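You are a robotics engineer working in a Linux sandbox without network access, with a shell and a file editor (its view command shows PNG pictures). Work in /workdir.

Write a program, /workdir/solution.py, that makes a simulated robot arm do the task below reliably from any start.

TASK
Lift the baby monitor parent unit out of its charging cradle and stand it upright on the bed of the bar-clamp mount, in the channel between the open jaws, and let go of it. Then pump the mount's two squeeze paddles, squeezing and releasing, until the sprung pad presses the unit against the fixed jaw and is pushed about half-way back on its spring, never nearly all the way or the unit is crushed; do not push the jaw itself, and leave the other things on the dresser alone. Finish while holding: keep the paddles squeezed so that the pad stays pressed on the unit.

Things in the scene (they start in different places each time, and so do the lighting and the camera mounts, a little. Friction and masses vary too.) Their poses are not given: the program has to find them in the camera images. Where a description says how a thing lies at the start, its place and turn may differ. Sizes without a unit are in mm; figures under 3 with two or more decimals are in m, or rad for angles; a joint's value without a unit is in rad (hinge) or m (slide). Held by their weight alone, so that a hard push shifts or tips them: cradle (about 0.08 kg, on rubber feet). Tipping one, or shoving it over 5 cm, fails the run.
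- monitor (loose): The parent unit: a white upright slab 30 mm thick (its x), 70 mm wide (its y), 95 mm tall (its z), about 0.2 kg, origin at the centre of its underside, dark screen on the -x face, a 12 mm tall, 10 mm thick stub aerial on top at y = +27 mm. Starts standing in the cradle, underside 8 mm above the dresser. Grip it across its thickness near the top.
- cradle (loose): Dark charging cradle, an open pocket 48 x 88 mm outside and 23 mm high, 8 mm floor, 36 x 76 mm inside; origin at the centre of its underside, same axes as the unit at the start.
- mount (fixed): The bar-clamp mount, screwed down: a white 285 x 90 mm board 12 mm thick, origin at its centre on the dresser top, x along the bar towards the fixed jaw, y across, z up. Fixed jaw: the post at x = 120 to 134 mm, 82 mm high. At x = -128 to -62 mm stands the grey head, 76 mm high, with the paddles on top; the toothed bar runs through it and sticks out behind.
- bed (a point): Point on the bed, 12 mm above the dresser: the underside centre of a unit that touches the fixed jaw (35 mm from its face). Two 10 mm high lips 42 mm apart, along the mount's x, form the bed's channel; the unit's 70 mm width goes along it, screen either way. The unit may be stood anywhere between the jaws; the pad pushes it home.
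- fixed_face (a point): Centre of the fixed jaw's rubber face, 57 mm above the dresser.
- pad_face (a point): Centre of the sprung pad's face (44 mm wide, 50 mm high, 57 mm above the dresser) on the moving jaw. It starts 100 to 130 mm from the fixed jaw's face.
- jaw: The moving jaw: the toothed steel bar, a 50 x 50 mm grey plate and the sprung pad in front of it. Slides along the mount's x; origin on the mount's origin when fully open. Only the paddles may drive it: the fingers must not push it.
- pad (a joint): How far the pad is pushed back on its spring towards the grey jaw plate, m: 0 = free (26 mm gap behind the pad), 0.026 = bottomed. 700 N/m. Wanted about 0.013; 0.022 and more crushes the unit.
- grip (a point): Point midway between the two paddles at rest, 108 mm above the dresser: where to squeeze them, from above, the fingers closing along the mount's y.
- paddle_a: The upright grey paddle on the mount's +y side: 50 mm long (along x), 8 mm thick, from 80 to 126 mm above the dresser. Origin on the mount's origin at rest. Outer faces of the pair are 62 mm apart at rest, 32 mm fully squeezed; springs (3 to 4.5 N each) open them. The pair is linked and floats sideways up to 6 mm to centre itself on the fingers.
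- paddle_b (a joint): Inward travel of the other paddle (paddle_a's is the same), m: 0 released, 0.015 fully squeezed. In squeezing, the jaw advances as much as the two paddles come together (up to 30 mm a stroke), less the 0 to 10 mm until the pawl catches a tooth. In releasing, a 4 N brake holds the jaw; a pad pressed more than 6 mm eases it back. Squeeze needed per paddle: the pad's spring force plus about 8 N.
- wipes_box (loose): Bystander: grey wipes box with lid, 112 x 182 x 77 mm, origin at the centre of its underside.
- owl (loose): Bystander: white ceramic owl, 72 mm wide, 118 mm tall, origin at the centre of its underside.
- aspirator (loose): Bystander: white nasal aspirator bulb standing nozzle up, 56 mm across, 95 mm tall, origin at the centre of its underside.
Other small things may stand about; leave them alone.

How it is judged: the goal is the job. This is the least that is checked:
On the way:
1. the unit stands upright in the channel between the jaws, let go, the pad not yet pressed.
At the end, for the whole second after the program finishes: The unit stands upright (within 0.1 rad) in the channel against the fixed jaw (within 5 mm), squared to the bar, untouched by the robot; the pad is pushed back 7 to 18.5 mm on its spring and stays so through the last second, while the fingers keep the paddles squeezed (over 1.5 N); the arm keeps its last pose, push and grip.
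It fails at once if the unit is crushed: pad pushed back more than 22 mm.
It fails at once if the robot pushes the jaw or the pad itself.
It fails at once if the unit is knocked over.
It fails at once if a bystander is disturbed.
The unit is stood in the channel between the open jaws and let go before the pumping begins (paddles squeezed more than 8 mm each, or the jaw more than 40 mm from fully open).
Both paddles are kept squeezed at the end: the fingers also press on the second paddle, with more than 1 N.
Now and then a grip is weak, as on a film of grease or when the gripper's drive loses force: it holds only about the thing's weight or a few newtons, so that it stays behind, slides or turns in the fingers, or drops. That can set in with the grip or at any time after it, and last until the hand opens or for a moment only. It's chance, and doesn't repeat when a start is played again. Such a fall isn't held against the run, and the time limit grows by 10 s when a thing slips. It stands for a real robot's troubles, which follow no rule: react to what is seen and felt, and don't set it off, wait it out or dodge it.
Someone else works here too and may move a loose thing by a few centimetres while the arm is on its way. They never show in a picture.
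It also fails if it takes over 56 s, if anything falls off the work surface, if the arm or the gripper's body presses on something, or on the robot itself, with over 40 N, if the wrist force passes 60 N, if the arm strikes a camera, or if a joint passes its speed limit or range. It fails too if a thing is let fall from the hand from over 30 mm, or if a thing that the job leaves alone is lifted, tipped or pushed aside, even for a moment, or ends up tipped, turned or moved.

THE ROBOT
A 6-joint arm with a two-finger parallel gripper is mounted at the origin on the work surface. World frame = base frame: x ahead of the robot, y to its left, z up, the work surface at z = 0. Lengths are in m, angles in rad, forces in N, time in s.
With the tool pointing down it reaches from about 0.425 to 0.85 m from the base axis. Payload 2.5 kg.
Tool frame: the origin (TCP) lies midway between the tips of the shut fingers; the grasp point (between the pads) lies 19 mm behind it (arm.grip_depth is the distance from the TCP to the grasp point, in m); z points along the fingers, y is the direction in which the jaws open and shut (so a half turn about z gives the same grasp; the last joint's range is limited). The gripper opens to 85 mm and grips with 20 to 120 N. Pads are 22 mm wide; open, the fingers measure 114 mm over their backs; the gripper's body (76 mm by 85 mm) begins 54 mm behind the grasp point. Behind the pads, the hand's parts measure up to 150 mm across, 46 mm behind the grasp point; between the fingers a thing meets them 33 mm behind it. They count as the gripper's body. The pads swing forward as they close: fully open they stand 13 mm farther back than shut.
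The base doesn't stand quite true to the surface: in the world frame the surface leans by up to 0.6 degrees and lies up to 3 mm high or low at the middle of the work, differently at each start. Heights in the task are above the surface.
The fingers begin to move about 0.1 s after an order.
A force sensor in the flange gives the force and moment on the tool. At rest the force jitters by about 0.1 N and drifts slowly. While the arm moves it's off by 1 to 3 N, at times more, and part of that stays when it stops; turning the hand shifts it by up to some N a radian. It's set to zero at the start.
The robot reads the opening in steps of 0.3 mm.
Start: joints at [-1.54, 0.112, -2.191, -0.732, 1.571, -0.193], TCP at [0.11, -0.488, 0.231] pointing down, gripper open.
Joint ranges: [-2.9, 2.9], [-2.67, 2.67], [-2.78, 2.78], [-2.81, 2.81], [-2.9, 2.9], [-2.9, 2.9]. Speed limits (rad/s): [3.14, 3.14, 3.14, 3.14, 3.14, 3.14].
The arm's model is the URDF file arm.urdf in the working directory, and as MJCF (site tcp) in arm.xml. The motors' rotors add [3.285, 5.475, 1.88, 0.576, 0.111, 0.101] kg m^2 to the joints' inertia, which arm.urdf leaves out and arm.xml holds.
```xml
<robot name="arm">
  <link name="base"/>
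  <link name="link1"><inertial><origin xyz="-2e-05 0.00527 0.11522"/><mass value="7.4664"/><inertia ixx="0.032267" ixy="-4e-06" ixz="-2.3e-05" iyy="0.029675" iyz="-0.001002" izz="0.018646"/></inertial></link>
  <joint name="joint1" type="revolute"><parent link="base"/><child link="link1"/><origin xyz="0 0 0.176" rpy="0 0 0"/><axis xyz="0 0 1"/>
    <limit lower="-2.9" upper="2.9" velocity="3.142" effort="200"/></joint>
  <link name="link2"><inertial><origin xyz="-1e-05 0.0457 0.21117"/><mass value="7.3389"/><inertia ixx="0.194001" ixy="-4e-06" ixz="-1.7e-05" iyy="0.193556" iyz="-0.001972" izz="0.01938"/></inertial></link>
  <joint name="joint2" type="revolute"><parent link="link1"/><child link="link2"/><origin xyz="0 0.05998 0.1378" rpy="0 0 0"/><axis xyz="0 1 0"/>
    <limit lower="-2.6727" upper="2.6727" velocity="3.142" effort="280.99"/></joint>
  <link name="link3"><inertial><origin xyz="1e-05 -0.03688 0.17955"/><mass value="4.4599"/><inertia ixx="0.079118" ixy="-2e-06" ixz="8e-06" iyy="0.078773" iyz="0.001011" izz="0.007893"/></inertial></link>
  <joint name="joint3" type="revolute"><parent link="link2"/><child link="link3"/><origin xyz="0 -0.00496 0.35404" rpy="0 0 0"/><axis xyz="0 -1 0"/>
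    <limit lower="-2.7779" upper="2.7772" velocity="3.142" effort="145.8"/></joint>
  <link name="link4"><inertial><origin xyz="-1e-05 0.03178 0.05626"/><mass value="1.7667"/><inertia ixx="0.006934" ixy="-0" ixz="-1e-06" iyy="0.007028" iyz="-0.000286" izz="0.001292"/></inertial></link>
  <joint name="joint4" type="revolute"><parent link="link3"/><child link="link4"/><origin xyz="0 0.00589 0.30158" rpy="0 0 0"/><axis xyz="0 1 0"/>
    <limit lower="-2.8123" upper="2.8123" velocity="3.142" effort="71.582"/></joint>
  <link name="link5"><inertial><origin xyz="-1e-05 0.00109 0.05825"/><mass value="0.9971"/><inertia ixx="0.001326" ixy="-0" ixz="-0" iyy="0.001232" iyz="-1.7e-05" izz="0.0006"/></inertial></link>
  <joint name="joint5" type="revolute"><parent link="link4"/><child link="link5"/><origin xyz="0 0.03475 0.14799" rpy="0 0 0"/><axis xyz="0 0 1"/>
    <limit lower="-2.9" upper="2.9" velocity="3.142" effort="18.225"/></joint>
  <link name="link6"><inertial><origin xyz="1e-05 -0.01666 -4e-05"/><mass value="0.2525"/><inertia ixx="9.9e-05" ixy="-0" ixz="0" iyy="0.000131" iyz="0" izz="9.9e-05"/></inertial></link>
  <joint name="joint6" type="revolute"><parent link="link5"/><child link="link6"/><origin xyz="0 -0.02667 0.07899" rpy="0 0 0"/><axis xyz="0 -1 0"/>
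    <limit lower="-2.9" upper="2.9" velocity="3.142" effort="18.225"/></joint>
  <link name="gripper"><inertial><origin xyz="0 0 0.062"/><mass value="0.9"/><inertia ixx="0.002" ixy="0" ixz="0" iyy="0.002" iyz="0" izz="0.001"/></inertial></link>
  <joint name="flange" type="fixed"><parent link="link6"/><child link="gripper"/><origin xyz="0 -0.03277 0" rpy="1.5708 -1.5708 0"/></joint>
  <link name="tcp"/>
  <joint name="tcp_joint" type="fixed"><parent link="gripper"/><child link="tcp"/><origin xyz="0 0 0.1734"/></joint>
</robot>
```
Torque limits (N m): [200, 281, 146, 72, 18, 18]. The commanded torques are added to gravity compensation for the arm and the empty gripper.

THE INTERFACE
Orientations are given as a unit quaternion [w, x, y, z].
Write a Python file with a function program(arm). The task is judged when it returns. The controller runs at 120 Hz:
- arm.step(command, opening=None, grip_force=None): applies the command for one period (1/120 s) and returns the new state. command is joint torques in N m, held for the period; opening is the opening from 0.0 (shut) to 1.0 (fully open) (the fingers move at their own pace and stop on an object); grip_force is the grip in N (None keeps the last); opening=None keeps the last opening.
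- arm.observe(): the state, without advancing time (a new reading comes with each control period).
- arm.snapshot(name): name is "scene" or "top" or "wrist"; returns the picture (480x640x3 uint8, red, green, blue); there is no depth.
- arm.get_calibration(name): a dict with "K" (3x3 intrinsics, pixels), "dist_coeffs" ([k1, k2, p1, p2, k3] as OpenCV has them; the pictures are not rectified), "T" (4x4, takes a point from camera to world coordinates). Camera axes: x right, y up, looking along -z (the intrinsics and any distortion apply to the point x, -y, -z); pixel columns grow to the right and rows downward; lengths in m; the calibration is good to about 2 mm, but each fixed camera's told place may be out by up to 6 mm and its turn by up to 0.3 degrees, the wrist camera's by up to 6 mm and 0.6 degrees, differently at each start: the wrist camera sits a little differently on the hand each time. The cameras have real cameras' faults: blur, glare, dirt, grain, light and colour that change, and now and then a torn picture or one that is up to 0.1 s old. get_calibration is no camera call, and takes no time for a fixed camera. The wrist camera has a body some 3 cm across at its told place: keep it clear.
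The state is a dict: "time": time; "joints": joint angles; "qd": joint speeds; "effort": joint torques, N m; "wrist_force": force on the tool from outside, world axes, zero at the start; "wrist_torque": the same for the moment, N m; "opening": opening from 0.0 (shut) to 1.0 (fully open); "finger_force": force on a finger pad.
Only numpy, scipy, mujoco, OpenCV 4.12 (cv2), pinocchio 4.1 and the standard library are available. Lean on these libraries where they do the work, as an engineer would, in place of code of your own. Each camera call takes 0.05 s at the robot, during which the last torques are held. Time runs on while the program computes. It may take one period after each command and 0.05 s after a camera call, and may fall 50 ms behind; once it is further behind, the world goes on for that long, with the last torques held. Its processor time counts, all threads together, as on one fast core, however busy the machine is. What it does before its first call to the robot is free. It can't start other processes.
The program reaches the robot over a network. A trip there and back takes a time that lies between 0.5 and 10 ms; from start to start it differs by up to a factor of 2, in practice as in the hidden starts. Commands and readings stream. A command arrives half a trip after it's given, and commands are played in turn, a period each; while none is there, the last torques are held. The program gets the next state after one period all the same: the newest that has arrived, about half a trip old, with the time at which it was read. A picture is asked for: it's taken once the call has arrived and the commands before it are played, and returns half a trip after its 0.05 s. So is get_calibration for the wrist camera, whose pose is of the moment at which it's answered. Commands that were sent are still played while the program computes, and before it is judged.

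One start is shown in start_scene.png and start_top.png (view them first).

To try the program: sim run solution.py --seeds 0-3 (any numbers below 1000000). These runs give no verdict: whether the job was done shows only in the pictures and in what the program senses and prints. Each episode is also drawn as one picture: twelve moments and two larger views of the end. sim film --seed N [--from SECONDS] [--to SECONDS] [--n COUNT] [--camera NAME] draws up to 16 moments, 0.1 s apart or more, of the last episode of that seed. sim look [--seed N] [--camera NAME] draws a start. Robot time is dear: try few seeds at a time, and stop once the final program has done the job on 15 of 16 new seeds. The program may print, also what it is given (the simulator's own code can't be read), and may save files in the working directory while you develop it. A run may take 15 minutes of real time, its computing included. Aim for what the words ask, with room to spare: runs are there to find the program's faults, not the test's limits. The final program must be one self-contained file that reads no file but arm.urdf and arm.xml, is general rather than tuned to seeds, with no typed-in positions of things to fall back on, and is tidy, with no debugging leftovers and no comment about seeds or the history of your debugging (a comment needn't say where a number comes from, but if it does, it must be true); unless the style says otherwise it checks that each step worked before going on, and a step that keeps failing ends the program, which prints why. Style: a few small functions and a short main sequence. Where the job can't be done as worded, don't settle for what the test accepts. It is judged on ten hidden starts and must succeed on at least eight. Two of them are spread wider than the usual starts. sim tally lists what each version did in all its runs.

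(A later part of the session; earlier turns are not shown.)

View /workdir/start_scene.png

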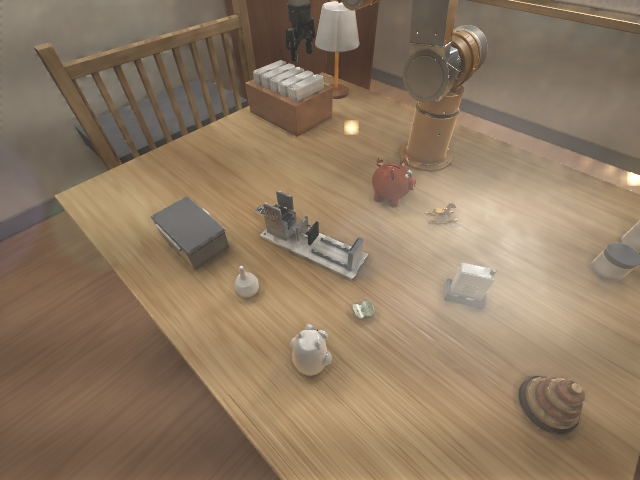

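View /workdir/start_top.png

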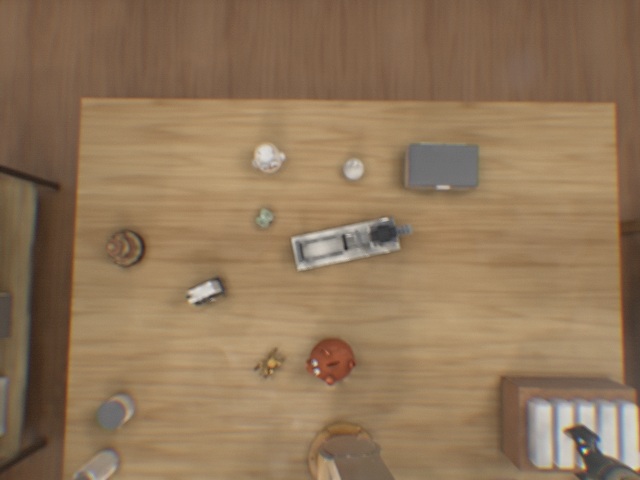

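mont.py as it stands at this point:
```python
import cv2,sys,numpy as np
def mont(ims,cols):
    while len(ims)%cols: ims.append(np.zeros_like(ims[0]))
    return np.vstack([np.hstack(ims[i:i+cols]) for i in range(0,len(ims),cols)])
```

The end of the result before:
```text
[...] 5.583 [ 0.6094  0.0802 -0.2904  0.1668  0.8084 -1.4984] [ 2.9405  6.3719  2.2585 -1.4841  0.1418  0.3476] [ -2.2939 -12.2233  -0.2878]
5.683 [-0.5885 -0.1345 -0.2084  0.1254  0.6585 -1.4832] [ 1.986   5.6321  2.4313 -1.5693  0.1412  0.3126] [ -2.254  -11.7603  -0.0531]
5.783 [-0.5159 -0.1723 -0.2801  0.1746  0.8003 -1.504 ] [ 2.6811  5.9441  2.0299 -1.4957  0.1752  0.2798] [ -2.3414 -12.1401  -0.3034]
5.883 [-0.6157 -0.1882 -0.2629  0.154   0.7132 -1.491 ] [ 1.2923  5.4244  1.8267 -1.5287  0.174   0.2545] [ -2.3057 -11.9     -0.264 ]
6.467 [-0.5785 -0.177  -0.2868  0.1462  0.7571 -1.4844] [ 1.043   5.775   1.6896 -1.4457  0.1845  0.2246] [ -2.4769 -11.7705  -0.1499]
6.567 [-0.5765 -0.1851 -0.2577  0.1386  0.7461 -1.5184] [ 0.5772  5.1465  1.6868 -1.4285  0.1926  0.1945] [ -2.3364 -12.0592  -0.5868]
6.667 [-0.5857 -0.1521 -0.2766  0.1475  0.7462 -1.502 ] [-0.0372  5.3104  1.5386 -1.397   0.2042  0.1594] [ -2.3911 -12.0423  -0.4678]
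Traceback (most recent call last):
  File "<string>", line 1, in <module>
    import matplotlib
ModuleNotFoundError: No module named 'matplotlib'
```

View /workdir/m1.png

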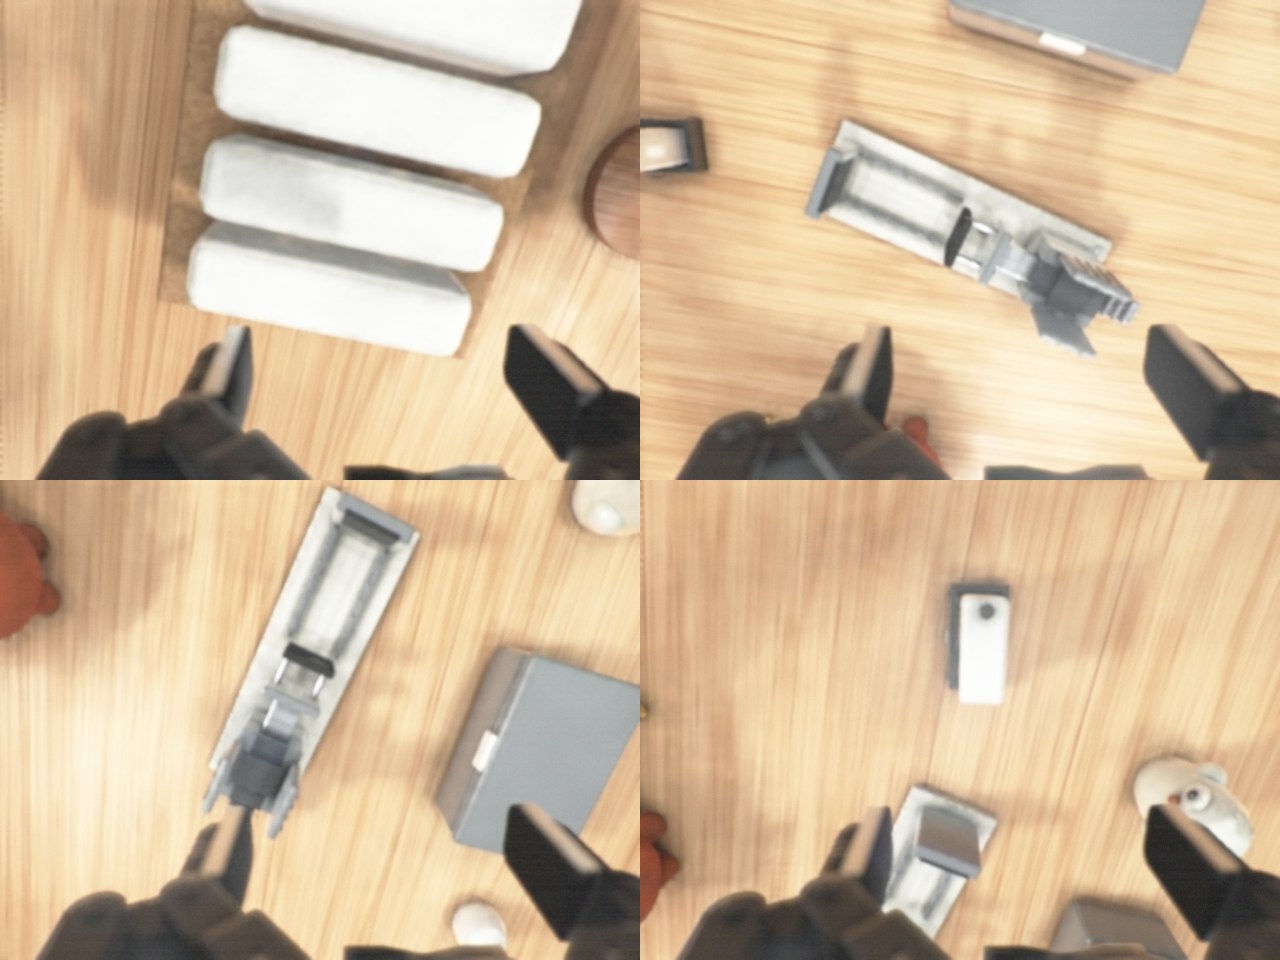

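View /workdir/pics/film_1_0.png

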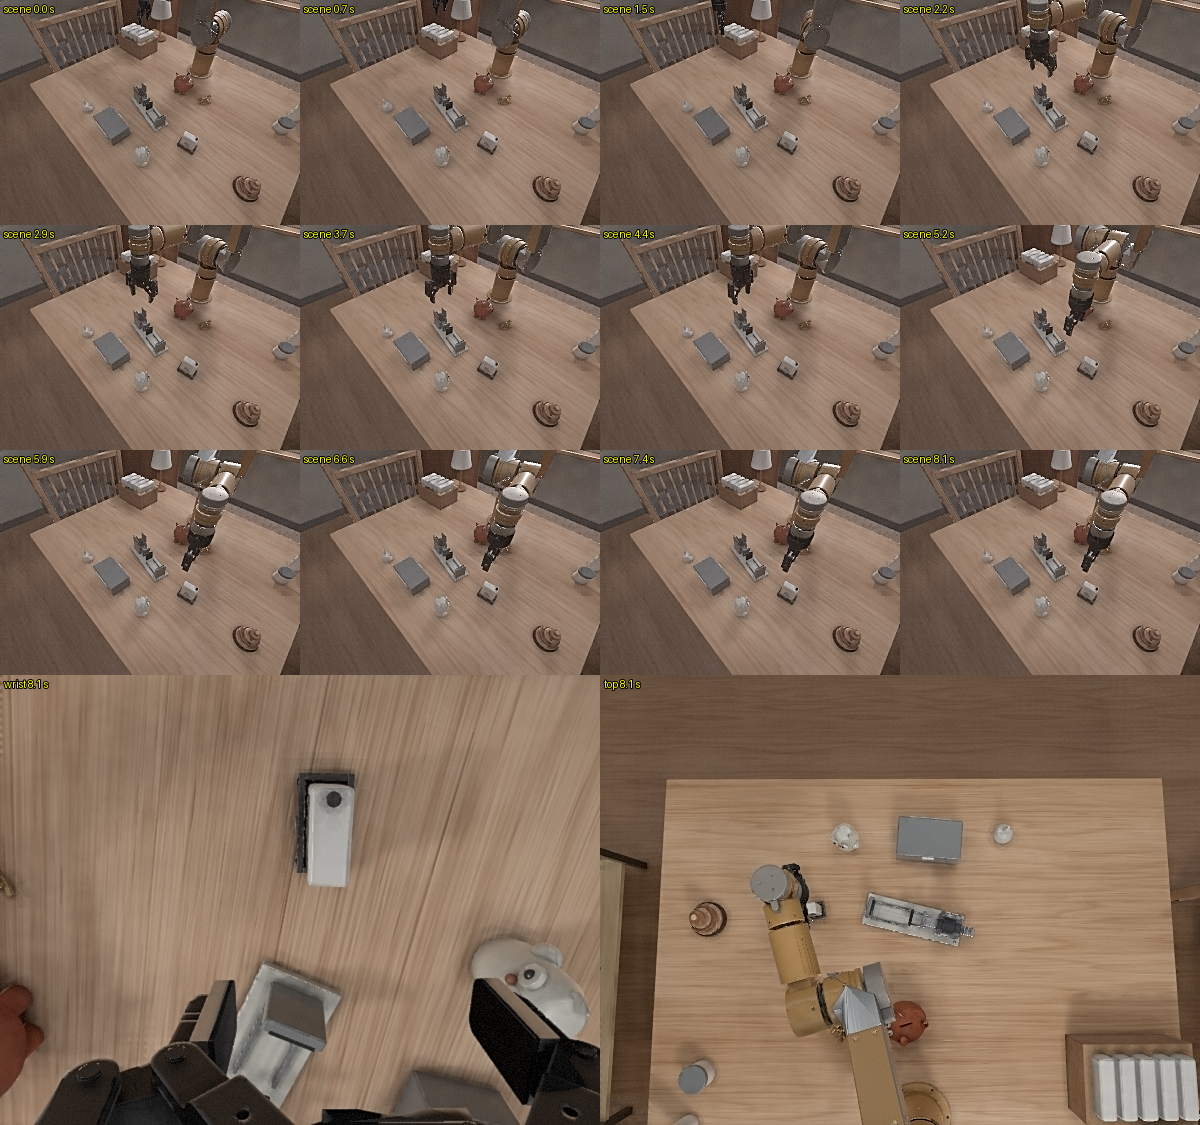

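```bash
cd /workdir; cat > vis0.py <<'E'
import numpy as np, cv2, pickle, time
from mont import *
class View:
    def __init__(s,im,c):
        s.im=im; s.K=c['K']; s.dist=c['dist_coeffs']; s.T=c['T']
    def project(s,P):
        c=(P-s.T[:3,3])@s.T[:3,:3]
        xy=np.stack([c[...,0],-c[...,1]],-1)/-c[...,2:]
        r2=(xy**2).sum(-1,keepdims=True); k=s.dist
        return xy*(1+r2*(k[0]+r2*(k[1]+r2*k[4])))*[s.K[0,0],s.K[1,1]]+s.K[:2,2]
def plan(v,z,lo,hi,res):
    X,Y=np.meshgrid(np.arange(lo[0],hi[0],res),np.arange(lo[1],hi[1],res))
    uv=v.project(np.dstack([X,Y,np.full_like(X,z)])).astype(np.float32)
    return cv2.remap(v.im,uv,None,cv2.INTER_LINEAR,borderMode=cv2.BORDER_REPLICATE)
def feats(im):
    f=cv2.GaussianBlur(im,(0,0),.8).astype(np.float32)+4
    bg=cv2.resize(cv2.medianBlur(cv2.resize(im,None,fx=.25,fy=.25,interpolation=cv2.INTER_AREA),21),im.shape[1::-1]).astype(np.float32)+4
    ch=lambda a:(a[...,0]-a[...,2])/(a[...,0]+a[...,2])
    grey=np.clip((ch(bg)-ch(f))/np.maximum(ch(bg),.04),-.3,1)
    lum=np.log(f[...,2]/bg[...,2])
    return grey,lum
if __name__=='__main__':
    o=pickle.load(open('data/probe0.pkl','rb')); c=o['pics'][0][2]
    G=[];L=[]
    for s in range(24):
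        v=View(cv2.imread(f'looks/top_{s}.png')[:,:,::-1].copy(),c)
        g,l=feats(plan(v,.012,(.3,-.4),(.9,.55),.003)); G.append(g.T*200+50); L.append(l.T*128+128)
    cv2.imwrite('m1.png',np.vstack([mont(G,6),mont(L,6)]))
E
python vis0.py
```

View /workdir/m1.png

```text
[ WARN:0@0.410] global loadsave.cpp:1063 imwrite_ Unsupported depth image for selected encoder is fallbacked to CV_8U.
```

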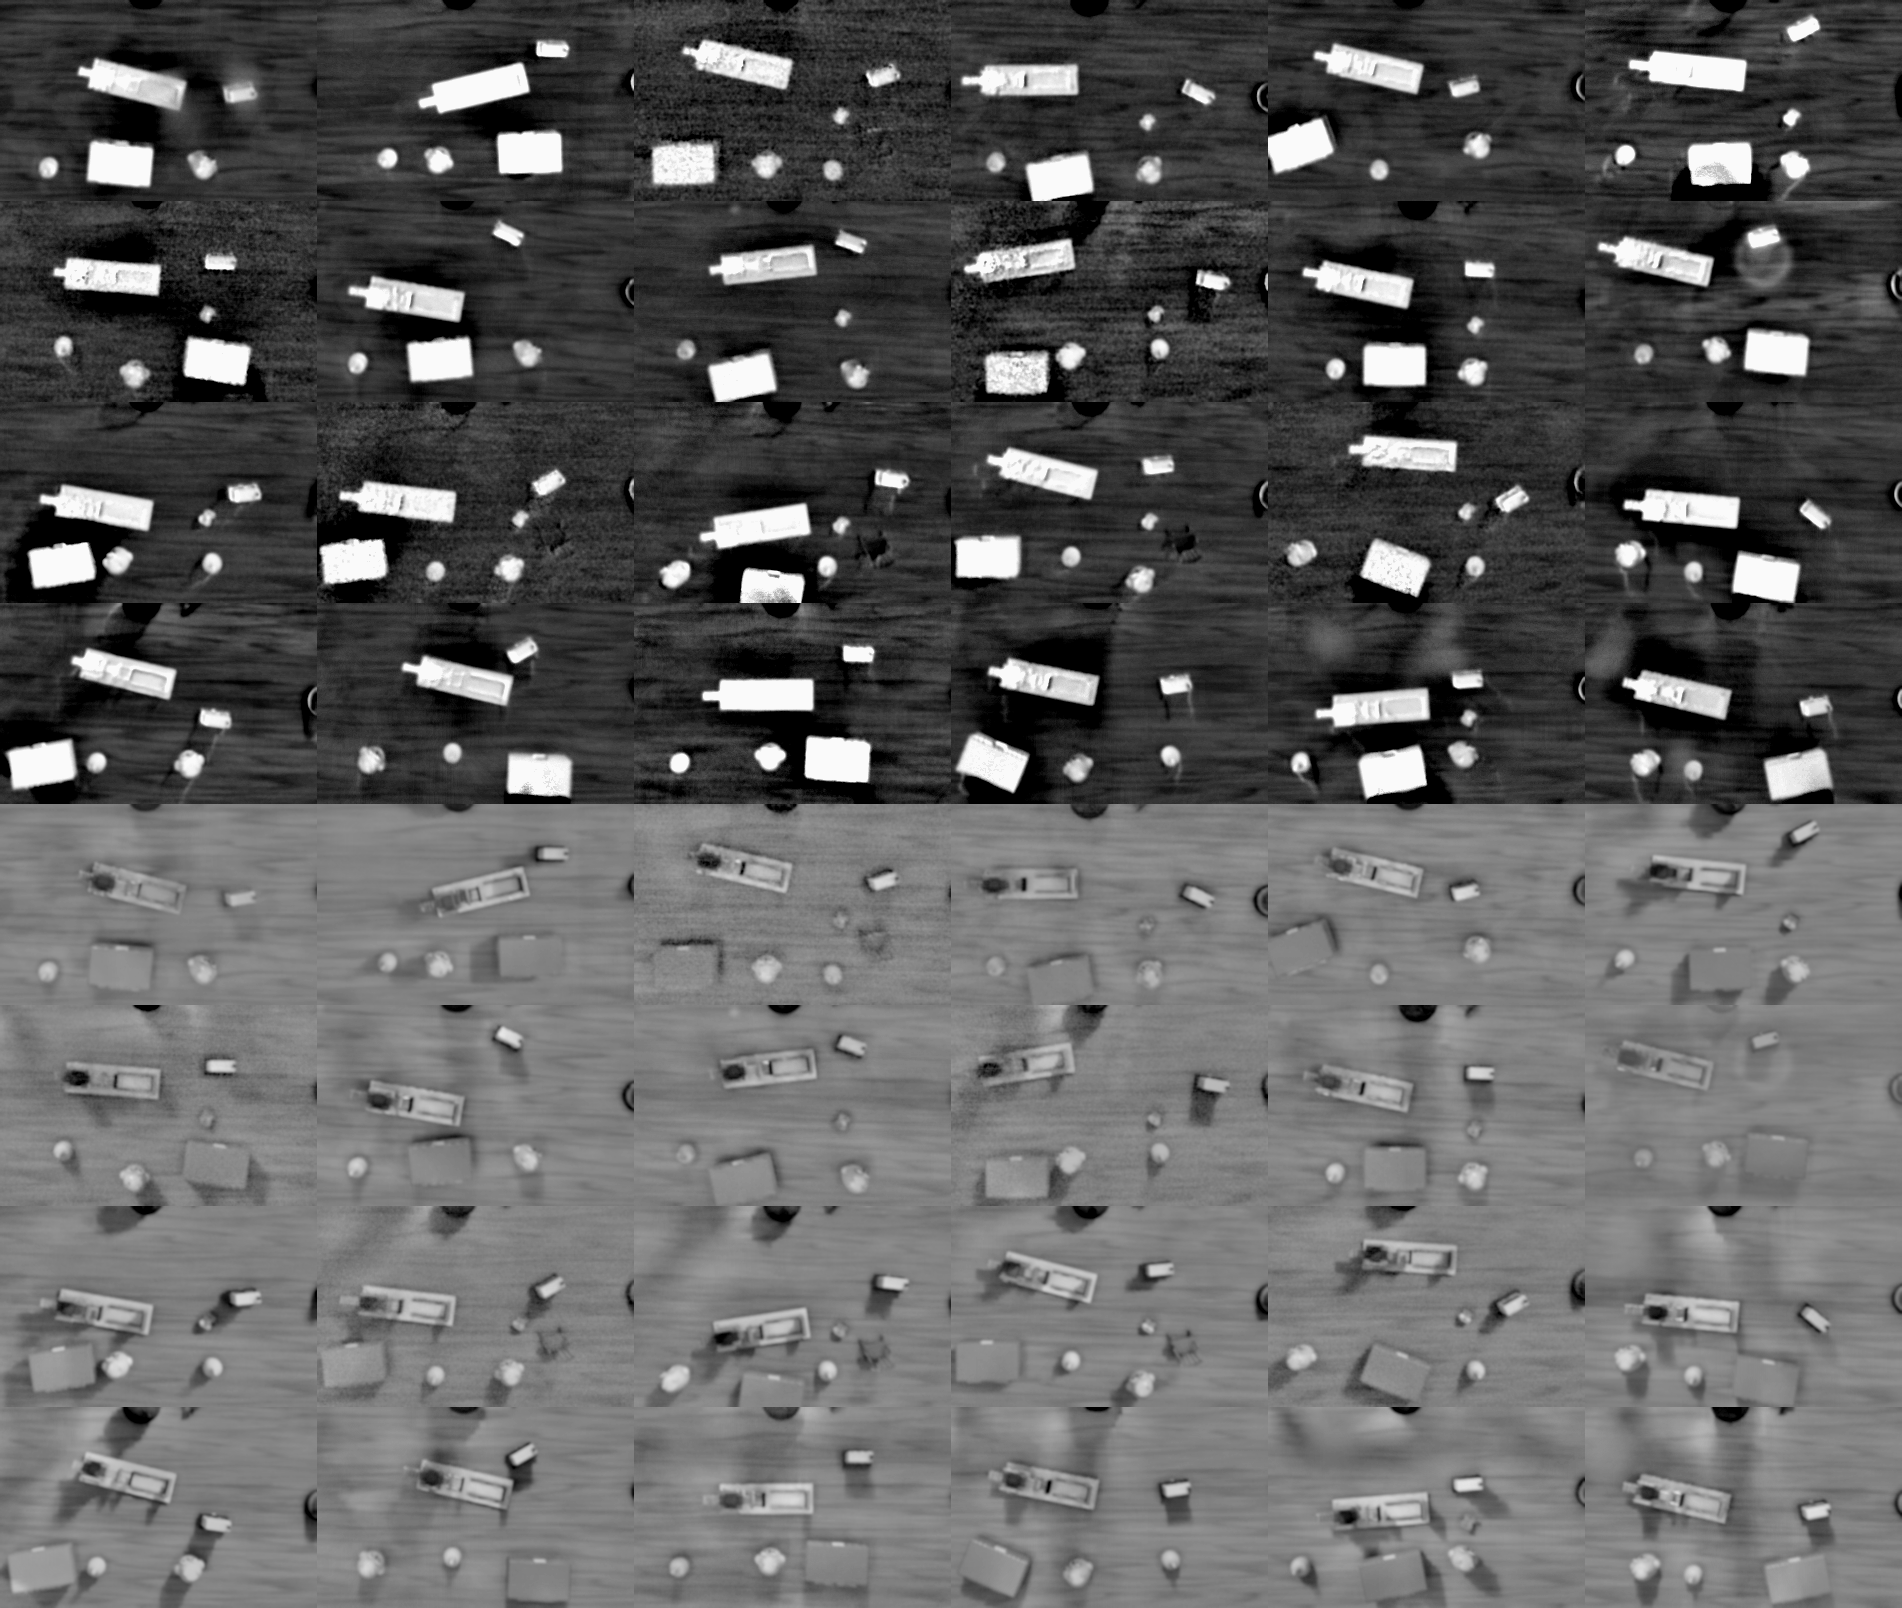

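```bash
cd /workdir; cat > vis1.py <<'E'
from vis0 import *
MOUNT_PLAN=[(-170,170,-62,62,0,0),(-168,-130,-16,16,1,0),(-142,142,-45,45,1,.4),(-128,-62,-28,28,1,-.4),(20,134,-27,27,1,-.1),(20,112,-19,19,1,.5)]
UNIT_PLAN=[(-40,40,-60,60,0,0),(-22,22,-43,43,.7,-.5),(-15,15,-35,35,1,.6),(-5,5,22,32,1,-.3)]
def spot(v,rects,z,lo,hi,res,yaws,n=1):
    F=np.dstack(feats(plan(v,z,lo,hi,res)))
    x0,x1,y0,y1=rects[0][:4]
    t=np.zeros((y1-y0,x1-x0,2),np.float32)
    for a,b,c,d,*val in rects: t[c-y0:d-y0,a-x0:b-x0]=val
    t=cv2.resize(cv2.GaussianBlur(t,(0,0),2),None,fx=.001/res,fy=.001/res,interpolation=cv2.INTER_AREA)
    out=[]
    size=int(np.hypot(*F.shape[:2])); 
    for yaw in yaws:
        R=np.array([[np.cos(yaw),-np.sin(yaw)],[np.sin(yaw),np.cos(yaw)]])
        wh=(abs(R.T)@F.shape[1::-1]).astype(int)
        A=np.c_[R,np.array(F.shape[1::-1])/2-R@wh/2]
        W=cv2.warpAffine(F,A,tuple(wh),flags=cv2.INTER_LINEAR|cv2.WARP_INVERSE_MAP)
        s=cv2.matchTemplate(W,t,cv2.TM_CCOEFF_NORMED)
        for k in range(n):
            _,b,_,at=cv2.minMaxLoc(s)
            out.append((b,*(np.array(lo)+res*(A@np.r_[np.add(at,(np.array(t.shape[1::-1])-1)/2),1])),yaw))
            cv2.circle(s,at,int(.06/res),-1,-1)
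    out.sort(reverse=True); keep=[]
    for o in out:
        if all(np.hypot(o[1]-k[1],o[2]-k[2])>.06 for k in keep): keep.append(o)
    return keep[:3]
if __name__=='__main__':
    np.set_printoptions(precision=2,suppress=True,linewidth=170); cv2.setNumThreads(1)
    o=pickle.load(open('data/probe0.pkl','rb')); c=o['pics'][0][2]
    for s in range(24):
        v=View(cv2.imread(f'looks/top_{s}.png')[:,:,::-1].copy(),c); t=time.time()
        m=spot(v,MOUNT_PLAN,.02,(.3,-.55),(.95,.55),.004,np.arange(0,6.28,.0873)); t1=time.time()
        u=spot(v,UNIT_PLAN,.103,(.3,-.55),(.95,.55),.004,np.arange(0,6.28,.1745),3)
        print(s,np.array(m[0]),'%.2f'%(m[1][0] if len(m)>1 else 0),np.array(u[0]),np.array(u[1]),'%.2f %.2f'%(t1-t,time.time()-t1))
E
python vis1.py
```

```text
0 [0.9  0.55 0.01 1.31] 0.48 [0.81 0.58 0.3  0.17] [0.73 0.77 0.19 2.27] 0.48 0.31
1 [0.9  0.56 0.09 1.83] 0.50 [0.88 0.45 0.28 3.14] [ 0.7   0.76 -0.03  2.97] 0.48 0.31
2 [ 0.88  0.49 -0.07  1.31] 0.48 [0.84 0.53 0.32 3.49] [0.71 0.79 0.19 5.23] 0.48 0.33
3 [ 0.88  0.54 -0.17  1.57] 0.39 [0.85 0.57 0.32 2.62] [0.72 0.78 0.19 1.22] 0.47 0.30
4 [ 0.9   0.5  -0.08  1.31] 0.42 [0.85 0.56 0.18 0.17] [ 0.69  0.79 -0.06  4.71] 0.46 0.30
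5 [ 0.85  0.51 -0.06  1.48] 0.41 [0.85 0.39 0.24 3.66] [0.71 0.77 0.21 2.44] 0.46 0.32
6 [ 0.92  0.52 -0.06  1.48] 0.43 [0.88 0.48 0.24 0.  ] [0.69 0.79 0.   5.58] 0.49 0.33
7 [ 0.89  0.6  -0.11  1.4 ] 0.40 [0.82 0.4  0.17 5.76] [0.74 0.73 0.21 2.27] 0.51 0.33
8 [0.9  0.49 0.   1.66] 0.42 [0.86 0.43 0.24 5.93] [0.7  0.79 0.24 2.27] 0.51 0.33
9 [ 0.82  0.48 -0.17  1.75] 0.50 [0.84 0.53 0.36 2.97] [ 0.7   0.74 -0.03  0.7 ] 0.50 0.34
10 [ 0.89  0.55 -0.11  1.4 ] 0.42 [0.89 0.5  0.22 0.  ] [ 0.72  0.78 -0.18  4.36] 0.50 0.34
11 [ 0.89  0.48 -0.16  1.31] 0.55 [0.84 0.41 0.13 3.32] [ 0.74  0.73 -0.01  5.58] 0.50 0.33
12 [ 0.87  0.61 -0.09  1.4 ] 0.47 [0.8  0.57 0.31 3.32] [0.68 0.76 0.23 5.06] 0.51 0.34
13 [ 0.87  0.6  -0.13  1.48] 0.45 [0.83 0.54 0.28 3.66] [ 0.7   0.79 -0.04  4.36] 0.50 0.33
14 [ 0.86  0.67 -0.02  1.75] 0.41 [0.81 0.53 0.35 2.97] [ 0.71  0.79 -0.25  0.7 ] 0.51 0.32
15 [ 0.86  0.51 -0.11  1.31] 0.47 [0.84 0.49 0.21 3.32] [0.7  0.81 0.17 1.22] 0.46 0.31
16 [0.86 0.45 0.02 1.48] 0.41 [0.74 0.59 0.31 3.66] [ 0.7   0.73 -0.27  3.49] 0.51 0.33
17 [ 0.91  0.62 -0.08  1.48] 0.42 [0.87 0.63 0.27 2.44] [ 0.71  0.73 -0.25  0.52] 0.47 0.30
18 [ 0.87  0.51 -0.02  1.31] 0.49 [0.84 0.64 0.23 2.97] [ 0.66  0.75 -0.1   1.22] 0.47 0.32
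19 [0.88 0.53 0.04 1.31] 0.39 [0.84 0.45 0.2  3.66] [0.7  0.73 0.01 4.54] 0.48 0.33
20 [ 0.9   0.57 -0.01  1.57] 0.41 [0.87 0.45 0.26 0.  ] [ 0.71  0.76 -0.25  4.19] 0.48 0.31
21 [ 0.89  0.53 -0.11  1.4 ] 0.42 [0.87 0.54 0.26 0.17] [ 0.73  0.77 -0.01  0.7 ] 0.47 0.31
22 [ 0.88  0.61 -0.06  1.66] 0.40 [0.85 0.53 0.18 3.14] [0.71 0.73 0.17 5.58] 0.49 0.33
23 [ 0.87  0.57 -0.11  1.31] 0.45 [0.85 0.6  0.27 3.32] [ 0.72  0.75 -0.2   0.52] 0.50 0.32
```

```bash
cd /workdir; cat > ctl.py <<'E'
import numpy as np, mujoco, cv2
from scipy.spatial.transform import Rotation
DT = 1 / 120
def rot(axis, angle): return Rotation.from_euler(axis, angle).as_matrix()
def down(yaw): return rot("z", yaw) @ np.diag([1.0, -1.0, -1.0])
def ease(u):
    u = min(max(u, 0.0), 1.0)
    return u**3 * (10 - 15 * u + 6 * u * u)
class Robot:
    FRICTION = np.array([2.0, 2.0, 1.2, 1.0, 0.2, 0.22])
    def __init__(self, arm):
        self.model = mujoco.MjModel.from_xml_path("arm.xml")
        self.model.opt.gravity[:] = 0
        self.model.opt.disableflags |= mujoco.mjtDisableBit.mjDSBL_CONSTRAINT
        self.data = mujoco.MjData(self.model)
        self.arm = arm
        self.state = arm.observe()
        self.q = np.array(self.state["joints"])
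        self.bias = np.zeros(6)
        self.opening, self.force = 1.0, 40.0
    def fk(self, q):
        self.data.qpos[:] = q
        mujoco.mj_kinematics(self.model, self.data)
        return self.data.site_xpos[0].copy(), self.data.site_xmat[0].reshape(3, 3).copy()
    def ik(self, p, R, q):
        J = np.zeros((6, 6))
        for _ in range(60):
            at, turn = self.fk(q)
            e = np.r_[p - at, cv2.Rodrigues(R @ turn.T)[0].ravel()]
            if abs(e[:3]).max() < 1e-7 and abs(e).max() < 2e-5: return q
            mujoco.mj_comPos(self.model, self.data)
            mujoco.mj_jacSite(self.model, self.data, J[:3], J[3:], 0)
            dq = np.linalg.solve(J, e)
            q = q + dq / max(1, abs(dq).max() / 0.3)
        raise RuntimeError('ik')
    def step(self, qd=np.zeros(6), qdd=np.zeros(6)):
        s, d = self.state, self.data
        e, ed = self.q - s["joints"], qd - s["qd"]
        self.bias += DT * 2500 * e
        d.qpos[:], d.qvel[:] = s["joints"], qd
        d.qacc[:] = qdd + 450 * e + 36 * ed + self.bias
        mujoco.mj_inverse(self.model, d)
        tau = d.qfrc_inverse + self.FRICTION * np.tanh(qd / 0.02)
        self.state = self.arm.step(tau, self.opening, self.force)
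    def wait(self, T):
        for _ in range(round(T / DT)): self.step()
    def follow(self, path):
        path = np.array([path[0], *path, path[-1], path[-1]])
        qd = np.gradient(path, DT, axis=0); qdd = np.gradient(qd, DT, axis=0)
        for i in range(1, len(path) - 1):
            self.q = path[i]; self.step(qd[i], qdd[i + 1])
    def swing(self, p, R):
        a = self.q; seed = a.copy(); seed[0] = np.arctan2(p[1], p[0]); seed[5]=0
        b = self.ik(p, R, seed)
        span=abs(b-a).max(); n = int(max(span/1.1, .9*np.sqrt(span), .4) / DT)
        self.follow([a + (b - a) * ease(i / n) for i in range(n + 1)])
E
cat > probe2.py <<'E'
import sys; sys.path.insert(0,'/workdir')
from ctl import *
from vis1 import *
import os
def program(arm):
    cv2.setNumThreads(1)
    r=Robot(arm); pics=[]
    def snap(n):
        r.wait(.25); im=arm.snapshot(n); c=arm.get_calibration(n); r.state=arm.observe(); pics.append((n,im,c,r.state,r.fk(r.state['joints']))); print(np.round((r.q-r.state['joints'])*1e3,1)); return View(im,c)
    v=snap('top'); snap('scene')
    m=spot(v,MOUNT_PLAN,.02,(.3,-.55),(.95,.55),.004,np.arange(0,6.28,.0873))[0]
    u=spot(v,UNIT_PLAN,.103,(.3,-.55),(.95,.55),.004,np.arange(0,6.28,.1745),3)[0]
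    print(m,u)
    p,R=r.fk(r.q); r.swing(p+[.03,0,.06],R)
    def look(o,local,yaw,z,tilt=0):
        c=np.r_[o[1:3],0]+rot('z',o[3])@local
        R=down(o[3]+yaw)@rot('y',tilt)
        cam=np.array([.074,-.018,-.142]); ax=R@[-.29,0,.957]
        r.swing(c-ax*z-R@cam,R); snap('wrist')
    look(m,[0,0,.04],-np.pi/2,.36)
    look(m,[-.07,0,.06],-np.pi/2,.27,-.35)
    look(m,[.06,0,.04],-np.pi/2,.27,-.35)
    look(m,[0.02,0,.04],0,.36)
    look(m,[-.04,0,.04],0,.28,-.3)
    look(m,[.07,0,.04],0,.27,.4)
    u=(u[0],u[1],u[2],u[3]%np.pi+np.pi/2 if u[3]%np.pi<1.5 else u[3]%np.pi-np.pi/2)
    look(u,[0,0,.1],0,.22)
    look(u,[0,0,.07],-1.2,.24,-.4)
    look(m,[0,0,.04],-np.pi,.36)
    pickle.dump(pics,open('data/survey%d.pkl'%len(os.listdir('data')),'wb'))
E
sim run probe2.py --seeds 1; python -c "
import pickle
from mont import *
o=pickle.load(open('data/survey1.pkl','rb'))
cv2.imwrite('m1.png',mont([p[1][:,:,::-1].copy() for p in o[2:]],3))"
```

View /workdir/m1.png

```text
seed 1: ran (14.0 s, 0.69 s of it while the program computed)
  peaks (forces smoothed over 0.04 s; joint_speed as a share of its limit): {'wrist_N': 6.46, 'joint_speed': 0.66}
  printed:
    [ 0. -0.  0. -0.  0. -0.]
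    [ 0. -0.  0. -0.  0. -0.]
    (0.882705807685852, np.float64(0.5606123273845887), np.float64(0.10461573624431364), np.float64(1.8333000000000002)) (0.8676467537879944, np.float64(0.4461801982921943), np.float64(0.3041066242517013), np.float64(3.141))
    [ 0.1 -0.  -0.3 -0.4 -1.6 -0.6]
    [ 0.  -0.2 -2.1 -3.4  0.2 -0.2]
    [-0.5 -0.1  0.   0.9  0.5 -0.5]
    [-0.2 -0.2  0.1  0.3  1.3  2.3]
    [ 0.  -0.3  0.5  3.8  2.2  0.1]
    [ 0.1  0.   0.1 -1.4 -4.6  1.4]
    [-0.1 -0.2  0.   0.9  3.1 -4.1]
    [-0.   0.1 -0.7 -2.4  0.7 -3.4]
    [ 0.  -0.2  0.5  1.1  0.1 -3.2]
seed 1 drawn, picture: /workdir/pics/film_2_1.png
1 run
```

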